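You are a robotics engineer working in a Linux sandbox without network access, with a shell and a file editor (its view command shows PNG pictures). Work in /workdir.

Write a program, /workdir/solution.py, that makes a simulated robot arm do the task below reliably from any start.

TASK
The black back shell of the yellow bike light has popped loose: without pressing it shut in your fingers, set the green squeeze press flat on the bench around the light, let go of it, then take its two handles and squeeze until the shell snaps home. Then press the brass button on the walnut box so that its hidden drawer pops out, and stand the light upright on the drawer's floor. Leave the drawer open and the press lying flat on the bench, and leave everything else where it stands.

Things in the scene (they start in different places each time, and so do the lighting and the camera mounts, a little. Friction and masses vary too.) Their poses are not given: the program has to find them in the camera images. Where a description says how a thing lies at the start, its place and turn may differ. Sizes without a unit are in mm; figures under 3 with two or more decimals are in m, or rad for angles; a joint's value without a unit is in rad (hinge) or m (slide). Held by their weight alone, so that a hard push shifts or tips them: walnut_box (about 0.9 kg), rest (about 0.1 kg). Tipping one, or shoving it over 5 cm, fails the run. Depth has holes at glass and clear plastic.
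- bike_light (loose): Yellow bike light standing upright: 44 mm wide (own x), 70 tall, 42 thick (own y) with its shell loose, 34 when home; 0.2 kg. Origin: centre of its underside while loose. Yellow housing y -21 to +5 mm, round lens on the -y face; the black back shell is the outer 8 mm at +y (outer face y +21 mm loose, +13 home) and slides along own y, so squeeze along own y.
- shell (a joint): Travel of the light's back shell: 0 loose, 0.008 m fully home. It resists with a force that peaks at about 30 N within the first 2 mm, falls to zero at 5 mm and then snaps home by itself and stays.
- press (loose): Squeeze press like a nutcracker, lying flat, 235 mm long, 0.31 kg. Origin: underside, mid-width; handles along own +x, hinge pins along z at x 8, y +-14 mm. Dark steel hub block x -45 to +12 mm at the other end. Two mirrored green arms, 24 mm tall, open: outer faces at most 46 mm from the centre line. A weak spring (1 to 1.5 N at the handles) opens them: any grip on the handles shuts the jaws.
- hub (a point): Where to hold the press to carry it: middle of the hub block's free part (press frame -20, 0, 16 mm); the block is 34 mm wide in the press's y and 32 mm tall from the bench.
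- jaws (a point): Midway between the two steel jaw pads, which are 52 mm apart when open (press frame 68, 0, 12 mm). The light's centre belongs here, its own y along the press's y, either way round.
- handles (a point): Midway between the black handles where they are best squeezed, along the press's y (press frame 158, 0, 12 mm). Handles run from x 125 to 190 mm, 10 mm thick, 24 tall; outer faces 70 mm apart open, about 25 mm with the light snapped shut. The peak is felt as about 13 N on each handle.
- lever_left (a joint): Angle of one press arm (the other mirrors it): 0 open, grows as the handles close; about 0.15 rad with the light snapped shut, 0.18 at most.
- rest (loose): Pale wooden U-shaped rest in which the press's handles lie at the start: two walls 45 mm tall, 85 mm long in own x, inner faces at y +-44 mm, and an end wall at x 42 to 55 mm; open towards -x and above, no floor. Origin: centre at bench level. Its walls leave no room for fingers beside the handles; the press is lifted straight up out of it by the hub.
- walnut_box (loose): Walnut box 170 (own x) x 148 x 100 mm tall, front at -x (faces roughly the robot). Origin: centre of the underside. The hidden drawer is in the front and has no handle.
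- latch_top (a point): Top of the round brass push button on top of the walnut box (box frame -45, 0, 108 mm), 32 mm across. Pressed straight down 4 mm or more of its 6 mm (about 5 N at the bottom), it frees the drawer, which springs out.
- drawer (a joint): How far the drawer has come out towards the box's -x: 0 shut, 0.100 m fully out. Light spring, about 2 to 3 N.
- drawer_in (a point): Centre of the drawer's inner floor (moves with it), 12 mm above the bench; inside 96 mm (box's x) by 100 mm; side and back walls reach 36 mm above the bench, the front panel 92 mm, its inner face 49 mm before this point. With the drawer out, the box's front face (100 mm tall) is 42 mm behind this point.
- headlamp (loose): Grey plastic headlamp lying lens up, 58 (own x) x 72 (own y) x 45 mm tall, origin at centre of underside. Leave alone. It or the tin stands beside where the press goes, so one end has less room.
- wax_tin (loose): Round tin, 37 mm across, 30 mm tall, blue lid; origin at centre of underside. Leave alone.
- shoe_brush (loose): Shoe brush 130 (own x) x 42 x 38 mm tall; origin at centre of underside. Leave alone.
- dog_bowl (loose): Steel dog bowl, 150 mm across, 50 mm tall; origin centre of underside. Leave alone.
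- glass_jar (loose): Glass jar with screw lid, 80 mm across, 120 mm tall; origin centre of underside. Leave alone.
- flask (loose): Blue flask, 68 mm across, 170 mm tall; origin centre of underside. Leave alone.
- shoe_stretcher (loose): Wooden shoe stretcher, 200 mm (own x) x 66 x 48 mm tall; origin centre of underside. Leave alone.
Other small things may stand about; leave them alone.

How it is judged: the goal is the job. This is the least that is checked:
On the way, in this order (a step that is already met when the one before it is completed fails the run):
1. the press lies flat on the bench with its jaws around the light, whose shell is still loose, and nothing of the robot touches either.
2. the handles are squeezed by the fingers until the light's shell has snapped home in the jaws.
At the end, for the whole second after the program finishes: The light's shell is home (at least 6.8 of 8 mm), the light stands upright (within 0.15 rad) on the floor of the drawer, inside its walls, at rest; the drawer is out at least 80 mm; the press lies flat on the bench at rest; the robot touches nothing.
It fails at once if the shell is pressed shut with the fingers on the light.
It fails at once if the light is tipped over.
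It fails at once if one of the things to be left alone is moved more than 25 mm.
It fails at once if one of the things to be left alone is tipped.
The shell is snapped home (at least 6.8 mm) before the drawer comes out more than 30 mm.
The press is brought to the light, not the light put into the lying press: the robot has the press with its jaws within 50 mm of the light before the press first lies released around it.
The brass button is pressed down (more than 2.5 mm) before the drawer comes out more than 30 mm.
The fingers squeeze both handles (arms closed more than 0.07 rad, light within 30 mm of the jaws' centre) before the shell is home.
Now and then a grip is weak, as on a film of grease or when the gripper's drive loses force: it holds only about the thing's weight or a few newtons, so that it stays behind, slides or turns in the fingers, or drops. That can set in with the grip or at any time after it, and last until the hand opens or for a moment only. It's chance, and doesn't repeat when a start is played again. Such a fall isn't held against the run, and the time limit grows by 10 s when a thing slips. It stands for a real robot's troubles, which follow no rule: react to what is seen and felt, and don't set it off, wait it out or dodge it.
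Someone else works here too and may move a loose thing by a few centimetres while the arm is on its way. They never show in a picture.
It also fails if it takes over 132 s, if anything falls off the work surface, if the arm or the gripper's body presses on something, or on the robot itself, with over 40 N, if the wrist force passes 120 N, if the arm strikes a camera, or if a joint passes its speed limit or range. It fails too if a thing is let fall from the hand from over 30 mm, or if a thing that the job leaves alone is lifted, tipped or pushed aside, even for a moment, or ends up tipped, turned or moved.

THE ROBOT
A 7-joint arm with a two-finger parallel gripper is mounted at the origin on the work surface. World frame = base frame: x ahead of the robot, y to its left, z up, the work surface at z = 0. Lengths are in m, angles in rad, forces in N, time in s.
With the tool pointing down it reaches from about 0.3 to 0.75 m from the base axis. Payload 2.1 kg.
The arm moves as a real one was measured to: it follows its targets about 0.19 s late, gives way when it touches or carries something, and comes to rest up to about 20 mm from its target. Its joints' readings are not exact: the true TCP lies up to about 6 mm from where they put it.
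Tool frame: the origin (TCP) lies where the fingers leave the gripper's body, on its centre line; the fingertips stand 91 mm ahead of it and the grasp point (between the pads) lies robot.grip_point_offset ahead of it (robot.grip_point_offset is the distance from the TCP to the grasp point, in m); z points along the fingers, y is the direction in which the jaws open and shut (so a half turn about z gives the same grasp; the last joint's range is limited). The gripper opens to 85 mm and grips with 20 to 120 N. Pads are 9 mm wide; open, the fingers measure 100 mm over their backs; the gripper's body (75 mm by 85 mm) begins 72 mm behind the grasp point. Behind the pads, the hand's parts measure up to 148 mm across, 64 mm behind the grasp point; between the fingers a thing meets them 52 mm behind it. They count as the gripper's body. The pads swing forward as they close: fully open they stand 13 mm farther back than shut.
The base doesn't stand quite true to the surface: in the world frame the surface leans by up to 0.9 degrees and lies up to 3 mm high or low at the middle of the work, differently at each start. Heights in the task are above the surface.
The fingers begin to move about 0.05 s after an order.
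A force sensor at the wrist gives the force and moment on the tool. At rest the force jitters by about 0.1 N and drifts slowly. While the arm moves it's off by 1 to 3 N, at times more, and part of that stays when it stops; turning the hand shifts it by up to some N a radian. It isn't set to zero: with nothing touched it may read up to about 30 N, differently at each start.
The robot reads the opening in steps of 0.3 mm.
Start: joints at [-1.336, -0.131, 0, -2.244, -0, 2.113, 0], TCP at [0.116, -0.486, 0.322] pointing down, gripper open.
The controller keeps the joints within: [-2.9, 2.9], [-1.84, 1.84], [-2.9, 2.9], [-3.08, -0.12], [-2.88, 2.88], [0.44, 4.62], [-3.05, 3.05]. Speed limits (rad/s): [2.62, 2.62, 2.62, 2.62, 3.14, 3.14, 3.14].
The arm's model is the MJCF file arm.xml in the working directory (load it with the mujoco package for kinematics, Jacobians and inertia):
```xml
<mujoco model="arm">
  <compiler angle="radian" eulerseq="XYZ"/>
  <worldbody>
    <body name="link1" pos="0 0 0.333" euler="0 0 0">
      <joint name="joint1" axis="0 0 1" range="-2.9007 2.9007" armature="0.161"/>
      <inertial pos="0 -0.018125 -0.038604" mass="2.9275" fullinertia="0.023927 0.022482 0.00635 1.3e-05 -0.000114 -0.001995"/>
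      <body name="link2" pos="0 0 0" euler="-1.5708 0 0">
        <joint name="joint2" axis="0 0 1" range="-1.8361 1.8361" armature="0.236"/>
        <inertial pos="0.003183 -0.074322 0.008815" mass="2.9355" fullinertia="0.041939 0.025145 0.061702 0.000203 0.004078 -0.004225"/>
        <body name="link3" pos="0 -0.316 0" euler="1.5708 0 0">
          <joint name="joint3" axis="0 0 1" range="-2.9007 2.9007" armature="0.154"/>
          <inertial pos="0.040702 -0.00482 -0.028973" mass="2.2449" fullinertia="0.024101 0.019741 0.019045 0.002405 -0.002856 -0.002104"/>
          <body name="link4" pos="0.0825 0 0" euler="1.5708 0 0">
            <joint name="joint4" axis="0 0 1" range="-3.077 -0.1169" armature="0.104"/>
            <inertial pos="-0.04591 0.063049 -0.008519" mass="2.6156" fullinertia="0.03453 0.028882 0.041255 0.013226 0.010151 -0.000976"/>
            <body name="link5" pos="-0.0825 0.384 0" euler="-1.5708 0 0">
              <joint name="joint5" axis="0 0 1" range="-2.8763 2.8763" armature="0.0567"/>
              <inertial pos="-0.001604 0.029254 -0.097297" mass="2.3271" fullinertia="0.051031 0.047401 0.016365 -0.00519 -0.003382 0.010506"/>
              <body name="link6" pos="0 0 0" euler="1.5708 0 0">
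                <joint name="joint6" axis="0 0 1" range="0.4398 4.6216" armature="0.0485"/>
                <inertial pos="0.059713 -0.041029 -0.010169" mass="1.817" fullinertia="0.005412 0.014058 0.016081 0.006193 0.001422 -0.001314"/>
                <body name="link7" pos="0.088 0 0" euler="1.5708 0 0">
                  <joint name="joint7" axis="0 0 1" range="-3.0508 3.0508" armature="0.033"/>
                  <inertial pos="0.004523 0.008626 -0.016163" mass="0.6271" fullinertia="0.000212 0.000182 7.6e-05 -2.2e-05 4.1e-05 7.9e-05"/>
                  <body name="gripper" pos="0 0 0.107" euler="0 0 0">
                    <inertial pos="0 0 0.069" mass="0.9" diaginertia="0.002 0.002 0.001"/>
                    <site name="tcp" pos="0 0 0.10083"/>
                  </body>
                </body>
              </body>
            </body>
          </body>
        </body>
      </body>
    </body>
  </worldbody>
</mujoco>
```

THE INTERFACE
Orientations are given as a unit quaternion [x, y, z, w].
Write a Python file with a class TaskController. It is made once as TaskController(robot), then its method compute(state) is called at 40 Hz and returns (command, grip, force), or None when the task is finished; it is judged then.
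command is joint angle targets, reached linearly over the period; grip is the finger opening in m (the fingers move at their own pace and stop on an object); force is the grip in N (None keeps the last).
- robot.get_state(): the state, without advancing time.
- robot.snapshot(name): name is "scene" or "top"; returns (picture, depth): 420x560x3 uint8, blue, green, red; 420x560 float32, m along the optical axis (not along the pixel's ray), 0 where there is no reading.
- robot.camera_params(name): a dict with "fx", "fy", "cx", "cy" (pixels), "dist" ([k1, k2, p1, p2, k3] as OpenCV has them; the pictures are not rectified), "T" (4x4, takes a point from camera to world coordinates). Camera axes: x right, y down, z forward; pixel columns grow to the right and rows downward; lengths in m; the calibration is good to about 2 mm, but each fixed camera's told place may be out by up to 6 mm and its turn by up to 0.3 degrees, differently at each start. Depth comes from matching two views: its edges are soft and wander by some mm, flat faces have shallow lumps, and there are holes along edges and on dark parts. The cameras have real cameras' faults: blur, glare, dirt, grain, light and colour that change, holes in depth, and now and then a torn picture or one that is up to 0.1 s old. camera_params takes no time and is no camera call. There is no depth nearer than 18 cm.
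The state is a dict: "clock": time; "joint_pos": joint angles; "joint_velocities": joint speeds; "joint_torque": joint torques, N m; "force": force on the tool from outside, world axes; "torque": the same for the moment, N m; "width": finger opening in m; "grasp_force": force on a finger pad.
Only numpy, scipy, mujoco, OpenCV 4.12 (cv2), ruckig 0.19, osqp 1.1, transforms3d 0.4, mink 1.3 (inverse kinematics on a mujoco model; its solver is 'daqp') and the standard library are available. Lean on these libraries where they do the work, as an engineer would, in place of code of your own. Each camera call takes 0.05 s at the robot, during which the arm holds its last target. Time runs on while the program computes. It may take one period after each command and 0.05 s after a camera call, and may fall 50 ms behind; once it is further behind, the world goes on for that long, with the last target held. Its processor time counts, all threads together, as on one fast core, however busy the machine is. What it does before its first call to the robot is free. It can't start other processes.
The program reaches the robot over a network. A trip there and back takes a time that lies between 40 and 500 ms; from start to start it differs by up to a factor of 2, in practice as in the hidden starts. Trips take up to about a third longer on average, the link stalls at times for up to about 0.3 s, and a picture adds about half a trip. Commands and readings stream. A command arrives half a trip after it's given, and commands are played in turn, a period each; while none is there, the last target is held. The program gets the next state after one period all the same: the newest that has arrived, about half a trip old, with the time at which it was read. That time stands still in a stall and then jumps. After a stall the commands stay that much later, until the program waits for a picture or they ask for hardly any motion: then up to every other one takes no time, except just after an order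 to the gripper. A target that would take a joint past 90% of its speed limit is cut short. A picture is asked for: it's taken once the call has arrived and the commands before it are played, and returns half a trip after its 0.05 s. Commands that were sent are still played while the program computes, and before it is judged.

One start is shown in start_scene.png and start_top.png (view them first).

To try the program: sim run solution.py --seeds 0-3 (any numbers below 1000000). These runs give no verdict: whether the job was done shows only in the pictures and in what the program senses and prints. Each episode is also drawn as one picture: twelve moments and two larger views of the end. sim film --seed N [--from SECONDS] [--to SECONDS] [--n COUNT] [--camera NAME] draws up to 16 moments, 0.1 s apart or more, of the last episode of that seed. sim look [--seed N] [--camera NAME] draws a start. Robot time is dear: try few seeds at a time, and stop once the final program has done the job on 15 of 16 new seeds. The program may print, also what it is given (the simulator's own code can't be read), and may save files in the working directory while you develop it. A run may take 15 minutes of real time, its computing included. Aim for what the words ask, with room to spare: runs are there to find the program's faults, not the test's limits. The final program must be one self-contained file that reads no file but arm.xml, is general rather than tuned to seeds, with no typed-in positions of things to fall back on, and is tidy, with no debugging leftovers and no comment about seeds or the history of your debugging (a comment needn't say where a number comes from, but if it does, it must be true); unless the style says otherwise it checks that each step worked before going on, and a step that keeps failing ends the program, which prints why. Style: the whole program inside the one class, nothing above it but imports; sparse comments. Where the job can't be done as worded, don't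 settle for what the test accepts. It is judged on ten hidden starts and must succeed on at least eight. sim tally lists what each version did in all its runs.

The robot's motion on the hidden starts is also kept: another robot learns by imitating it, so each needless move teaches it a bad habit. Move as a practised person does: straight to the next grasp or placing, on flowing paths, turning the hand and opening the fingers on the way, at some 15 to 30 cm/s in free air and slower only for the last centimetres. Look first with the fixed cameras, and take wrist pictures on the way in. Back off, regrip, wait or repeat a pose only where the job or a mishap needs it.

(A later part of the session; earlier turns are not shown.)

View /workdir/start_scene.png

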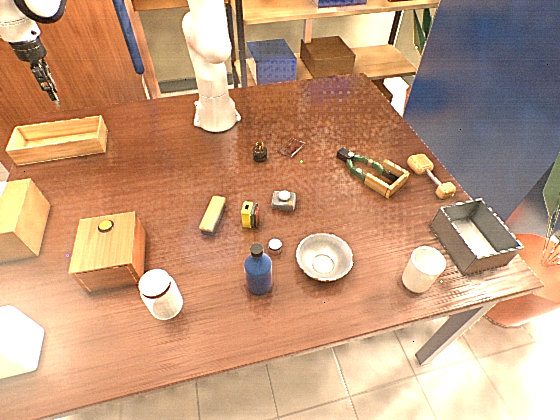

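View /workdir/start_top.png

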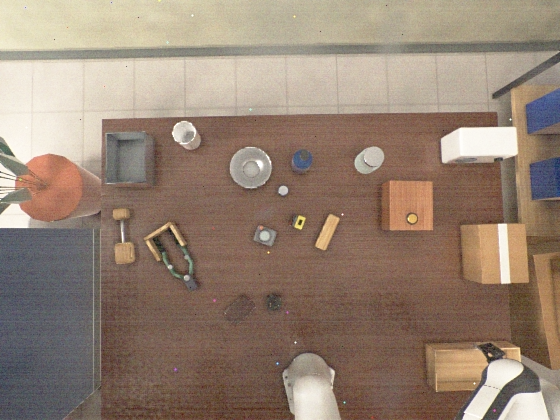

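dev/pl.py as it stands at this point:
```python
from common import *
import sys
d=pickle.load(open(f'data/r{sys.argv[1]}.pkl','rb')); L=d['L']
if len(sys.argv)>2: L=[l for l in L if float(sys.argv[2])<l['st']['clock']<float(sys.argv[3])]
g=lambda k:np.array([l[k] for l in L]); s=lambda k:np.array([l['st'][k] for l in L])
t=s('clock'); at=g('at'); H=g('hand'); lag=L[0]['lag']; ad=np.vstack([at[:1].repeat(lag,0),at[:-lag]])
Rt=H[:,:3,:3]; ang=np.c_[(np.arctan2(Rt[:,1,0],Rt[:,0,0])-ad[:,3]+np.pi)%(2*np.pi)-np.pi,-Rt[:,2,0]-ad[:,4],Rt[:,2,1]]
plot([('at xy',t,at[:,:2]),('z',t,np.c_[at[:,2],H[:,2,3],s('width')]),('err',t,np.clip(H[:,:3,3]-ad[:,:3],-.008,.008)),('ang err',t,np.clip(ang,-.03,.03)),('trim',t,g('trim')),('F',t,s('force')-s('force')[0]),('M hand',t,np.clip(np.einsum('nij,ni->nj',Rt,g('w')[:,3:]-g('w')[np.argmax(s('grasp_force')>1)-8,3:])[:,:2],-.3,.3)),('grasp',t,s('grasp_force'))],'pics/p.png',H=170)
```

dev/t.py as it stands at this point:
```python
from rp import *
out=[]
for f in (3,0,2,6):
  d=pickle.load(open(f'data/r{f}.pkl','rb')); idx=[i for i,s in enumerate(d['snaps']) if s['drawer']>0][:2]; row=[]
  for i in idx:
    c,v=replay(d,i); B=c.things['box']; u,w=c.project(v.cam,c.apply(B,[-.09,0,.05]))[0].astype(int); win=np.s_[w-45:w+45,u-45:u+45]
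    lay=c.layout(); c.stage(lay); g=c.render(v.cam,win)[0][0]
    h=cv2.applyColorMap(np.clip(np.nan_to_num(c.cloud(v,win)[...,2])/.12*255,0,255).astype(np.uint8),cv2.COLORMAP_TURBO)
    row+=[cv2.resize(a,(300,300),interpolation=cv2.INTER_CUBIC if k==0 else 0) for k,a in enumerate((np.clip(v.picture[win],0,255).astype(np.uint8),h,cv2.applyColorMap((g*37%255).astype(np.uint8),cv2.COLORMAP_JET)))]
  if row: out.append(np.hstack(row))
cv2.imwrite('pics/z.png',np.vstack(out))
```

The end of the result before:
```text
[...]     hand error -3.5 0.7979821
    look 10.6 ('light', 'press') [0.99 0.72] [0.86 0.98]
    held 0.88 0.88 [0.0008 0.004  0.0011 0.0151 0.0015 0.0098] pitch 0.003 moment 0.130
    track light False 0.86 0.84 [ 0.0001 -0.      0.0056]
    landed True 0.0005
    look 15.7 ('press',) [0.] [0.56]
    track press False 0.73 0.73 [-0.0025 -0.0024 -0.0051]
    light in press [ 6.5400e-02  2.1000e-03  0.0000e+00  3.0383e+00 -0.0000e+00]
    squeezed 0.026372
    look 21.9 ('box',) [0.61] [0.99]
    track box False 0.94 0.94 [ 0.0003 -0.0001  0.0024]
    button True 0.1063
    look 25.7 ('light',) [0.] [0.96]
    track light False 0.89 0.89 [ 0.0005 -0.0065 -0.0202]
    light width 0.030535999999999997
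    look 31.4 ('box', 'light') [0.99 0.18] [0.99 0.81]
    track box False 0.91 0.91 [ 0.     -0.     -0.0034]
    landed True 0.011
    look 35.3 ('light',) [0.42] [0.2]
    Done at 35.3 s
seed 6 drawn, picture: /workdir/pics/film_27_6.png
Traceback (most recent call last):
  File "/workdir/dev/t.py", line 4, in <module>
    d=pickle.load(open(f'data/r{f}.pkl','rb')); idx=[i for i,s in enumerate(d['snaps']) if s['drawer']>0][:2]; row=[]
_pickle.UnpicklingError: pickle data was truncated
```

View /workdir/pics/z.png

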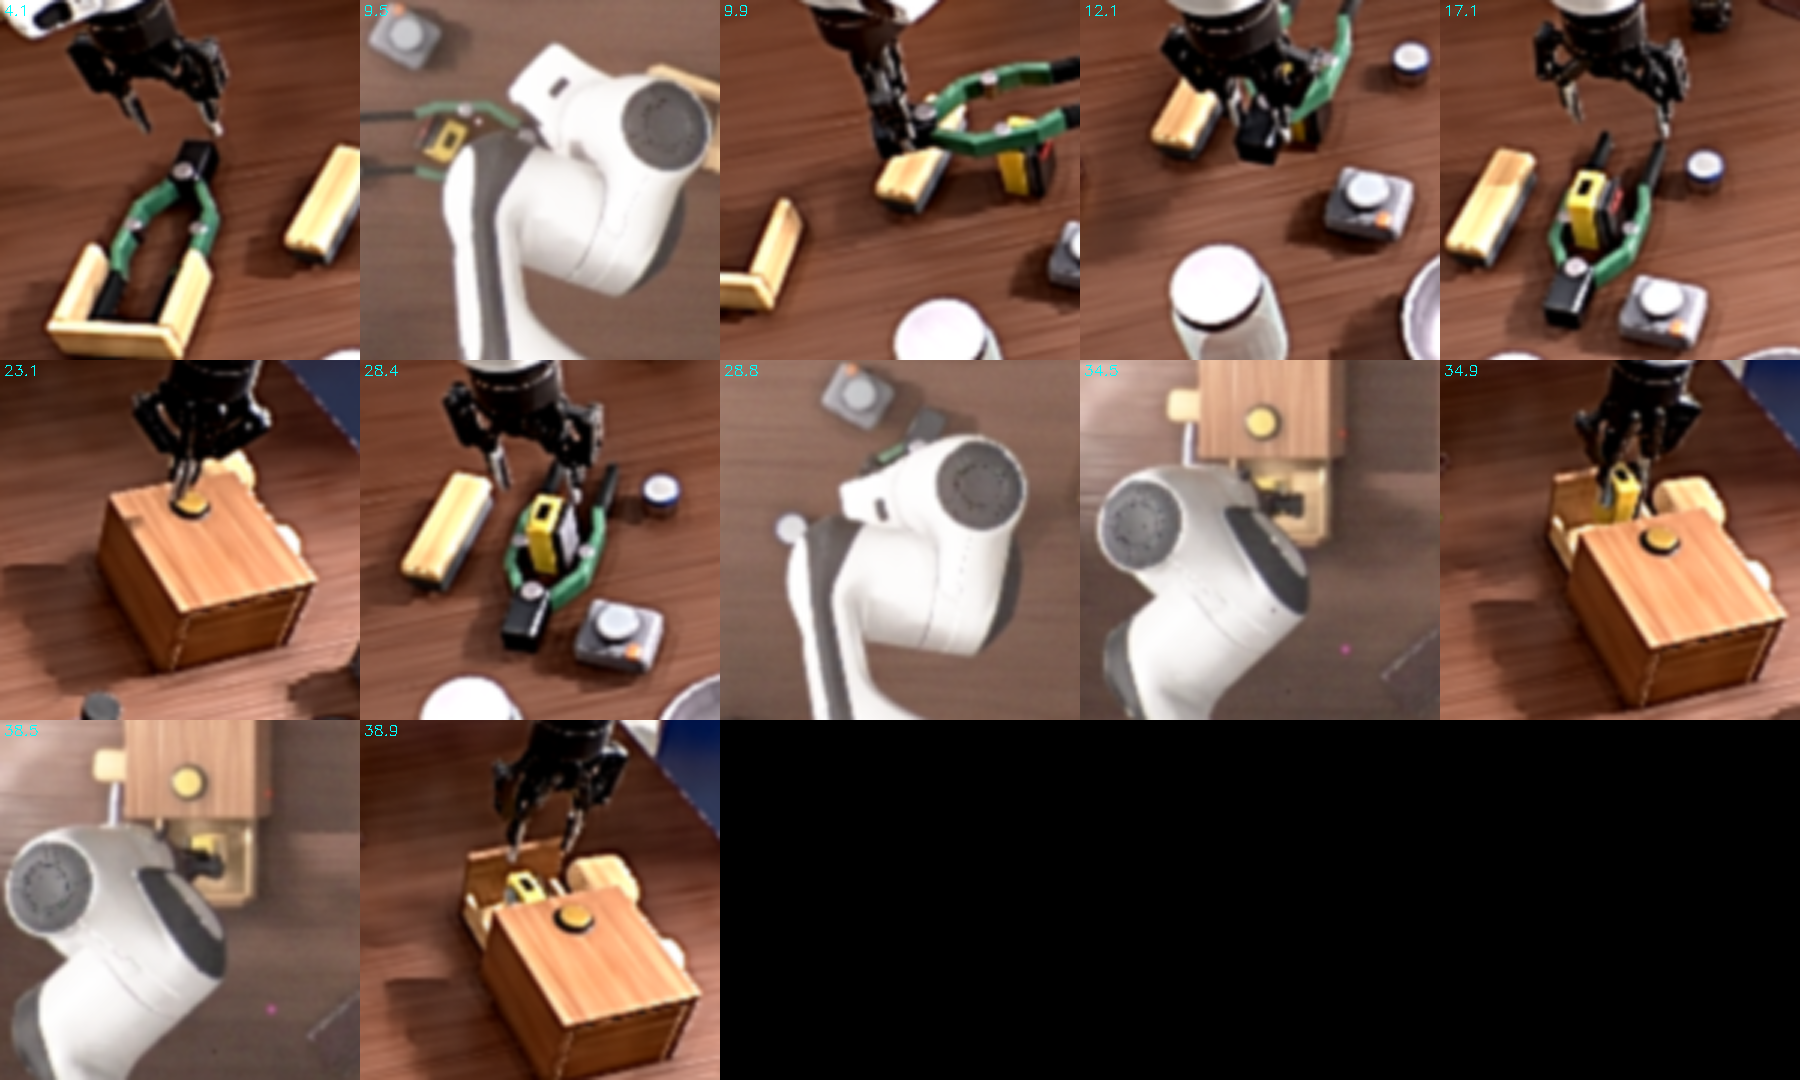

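```bash
cd /workdir; export OMP_NUM_THREADS=1 OPENBLAS_NUM_THREADS=1; python dev/pl.py 4 6 13; cat > dev/exp.py <<'E'

B2 = TaskController
class TaskController(B2):
    def run(s):
        s.survey()
        v=yield from s.approach('press', lambda: s.over(s.things['press']@s.pose(s.HUB),.06), .066, ['rest'])
        e=s.hand_error(v[-1]); s.learn(e); P=s.things['press'].copy()
        g=s.over(P@s.pose(s.HUB),-.016)
        yield from s.feel_down(g,2.,(.01,.15)); yield from s.wait(.4); dz=s.hand()[2,3]+s.swing(.066)
        yield from s.move(s.over(P@s.pose(s.HUB),.006),.08)
        yield from s.close(80); v=yield from s.look('press'); lay=s.layout(); Q=P
        for k in range(2): lay['press']=Q=s.refine(v,lay,{'press':s.LYING},12)['press']
        to=s.cams[1].T[:3,3]-P[:3,3]
        print('RES y %.2f obliq %.2f learned %.1f  bench at %.1f moved'%(P[1,3],s.wrap(np.arctan2(to[1],to[0])-s.yaw_of(P)),e@P[:3,1]*1e3,dz*1e3),(s.waypoint(np.linalg.inv(P)@Q@s.pose(s.HUB))[[0,1,3]]*1e3+(18,0,0)).round(1))
E
cat solution.py dev/logger.py dev/exp.py > dev/dbg.py; for s in 0 1 2 4 6 7 9 12; do sim run dev/dbg.py --seeds $s | grep -e RES -e upset -e Error; mv data/run_*.pkl data/rg$s.pkl; done
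```

View /workdir/pics/p.png

```text
    RES y -0.39 obliq 0.38 learned 5.5  bench at 3.2 moved [0.1 0.1 4.6]
    RES y -0.36 obliq 0.77 learned 12.0  bench at 5.8 moved [-0.5 -5.  31.6]
    RES y 0.32 obliq 0.04 learned 0.0  bench at 2.3 moved [ -0.5   0.6 -16.2]
    RES y 0.33 obliq 0.10 learned -4.5  bench at 6.8 moved [ -0.    0.9 -11.2]
    RES y 0.27 obliq -0.42 learned -3.0  bench at 4.6 moved [-1.6 -0.9  2.5]
    RES y -0.27 obliq -0.03 learned 4.0  bench at 2.8 moved [ -0.7   2.2 -10.2]
    RES y -0.35 obliq 0.67 learned 7.0  bench at 3.2 moved [-1.4 -0.6  8.1]
    RES y -0.26 obliq 0.29 learned 5.0  bench at 6.5 moved [-1.2 -1.2 11.6]
```

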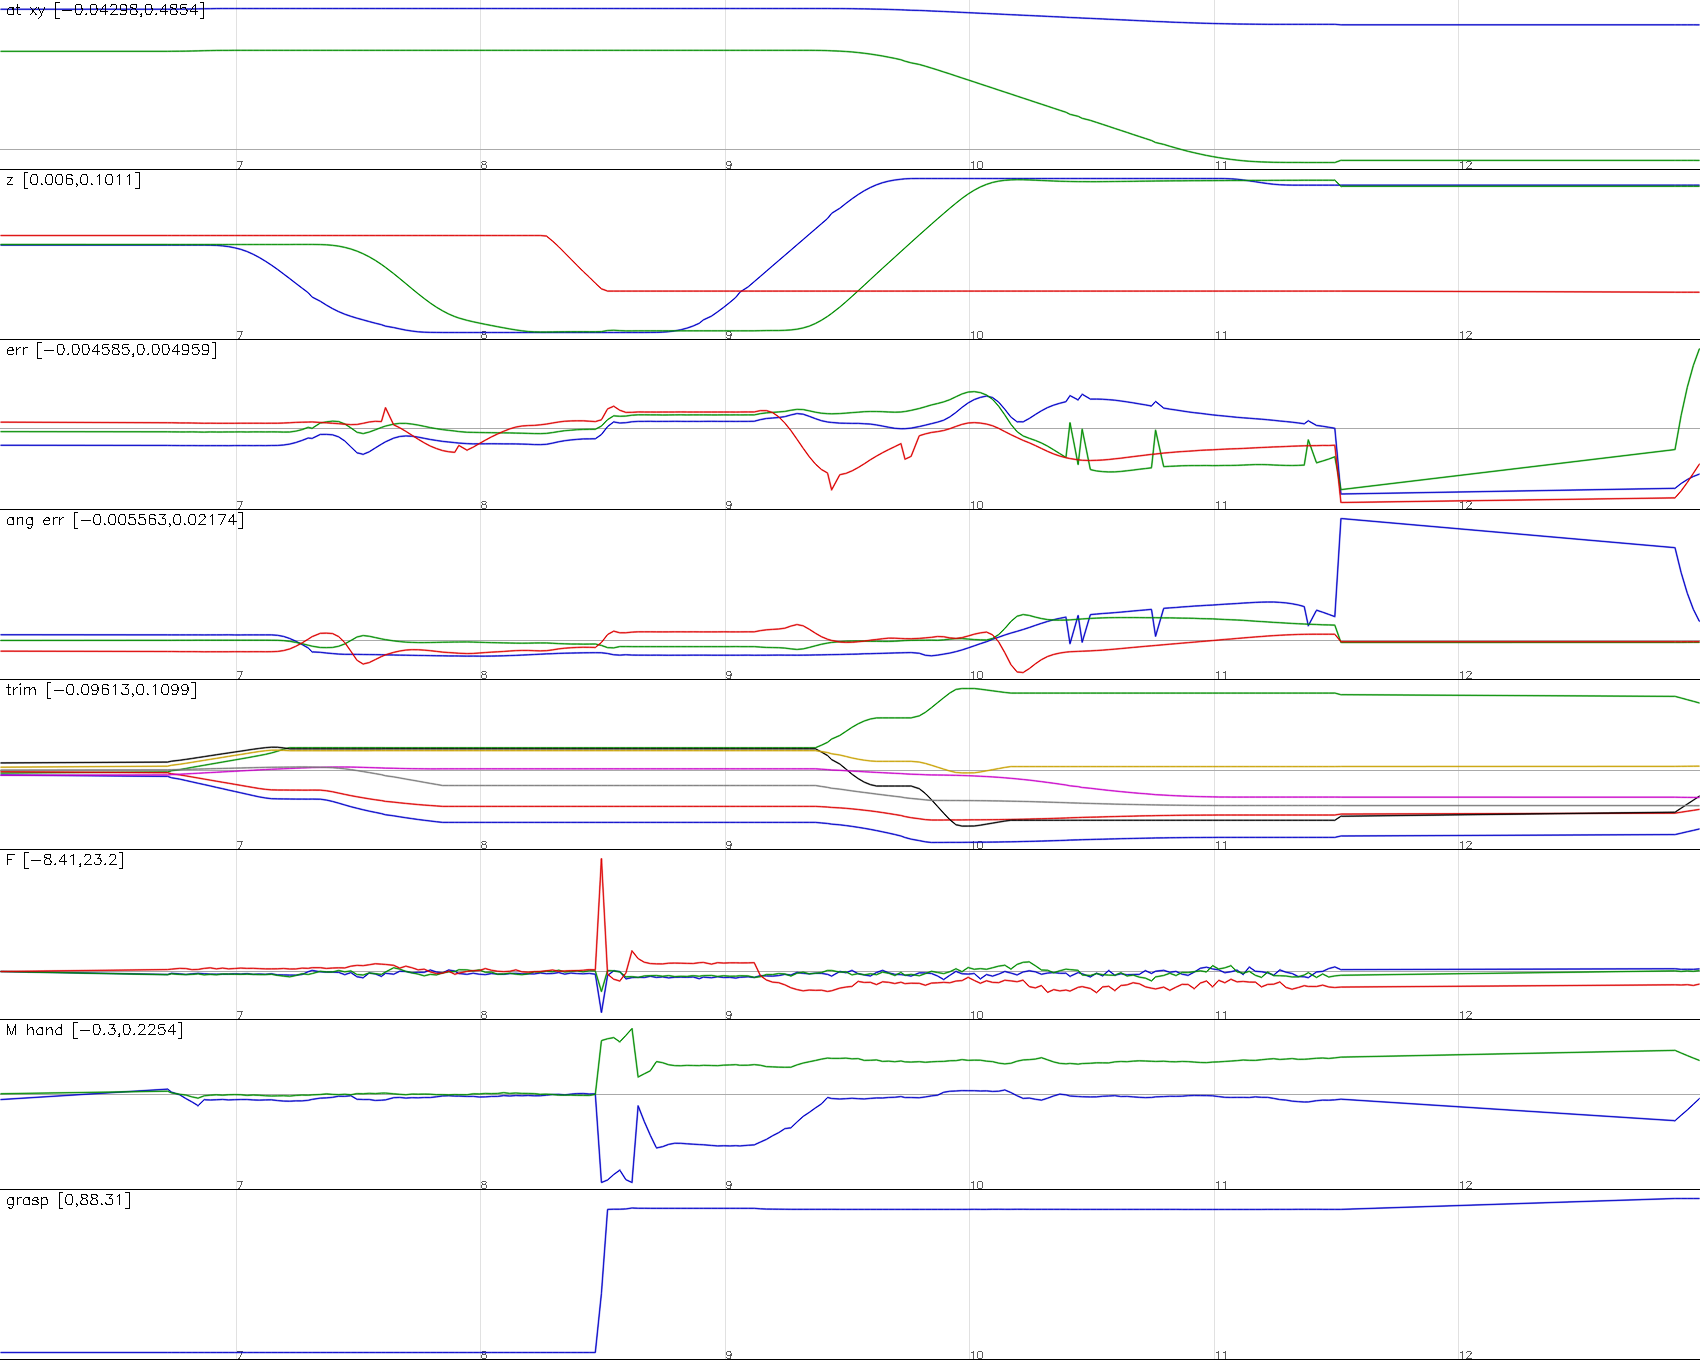

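```bash
cd /workdir; export OMP_NUM_THREADS=1 OPENBLAS_NUM_THREADS=1; sed -i 's/(3,0,2,6)/(3,4,2,6)/' dev/t.py; python dev/t.py
```

View /workdir/pics/z.png

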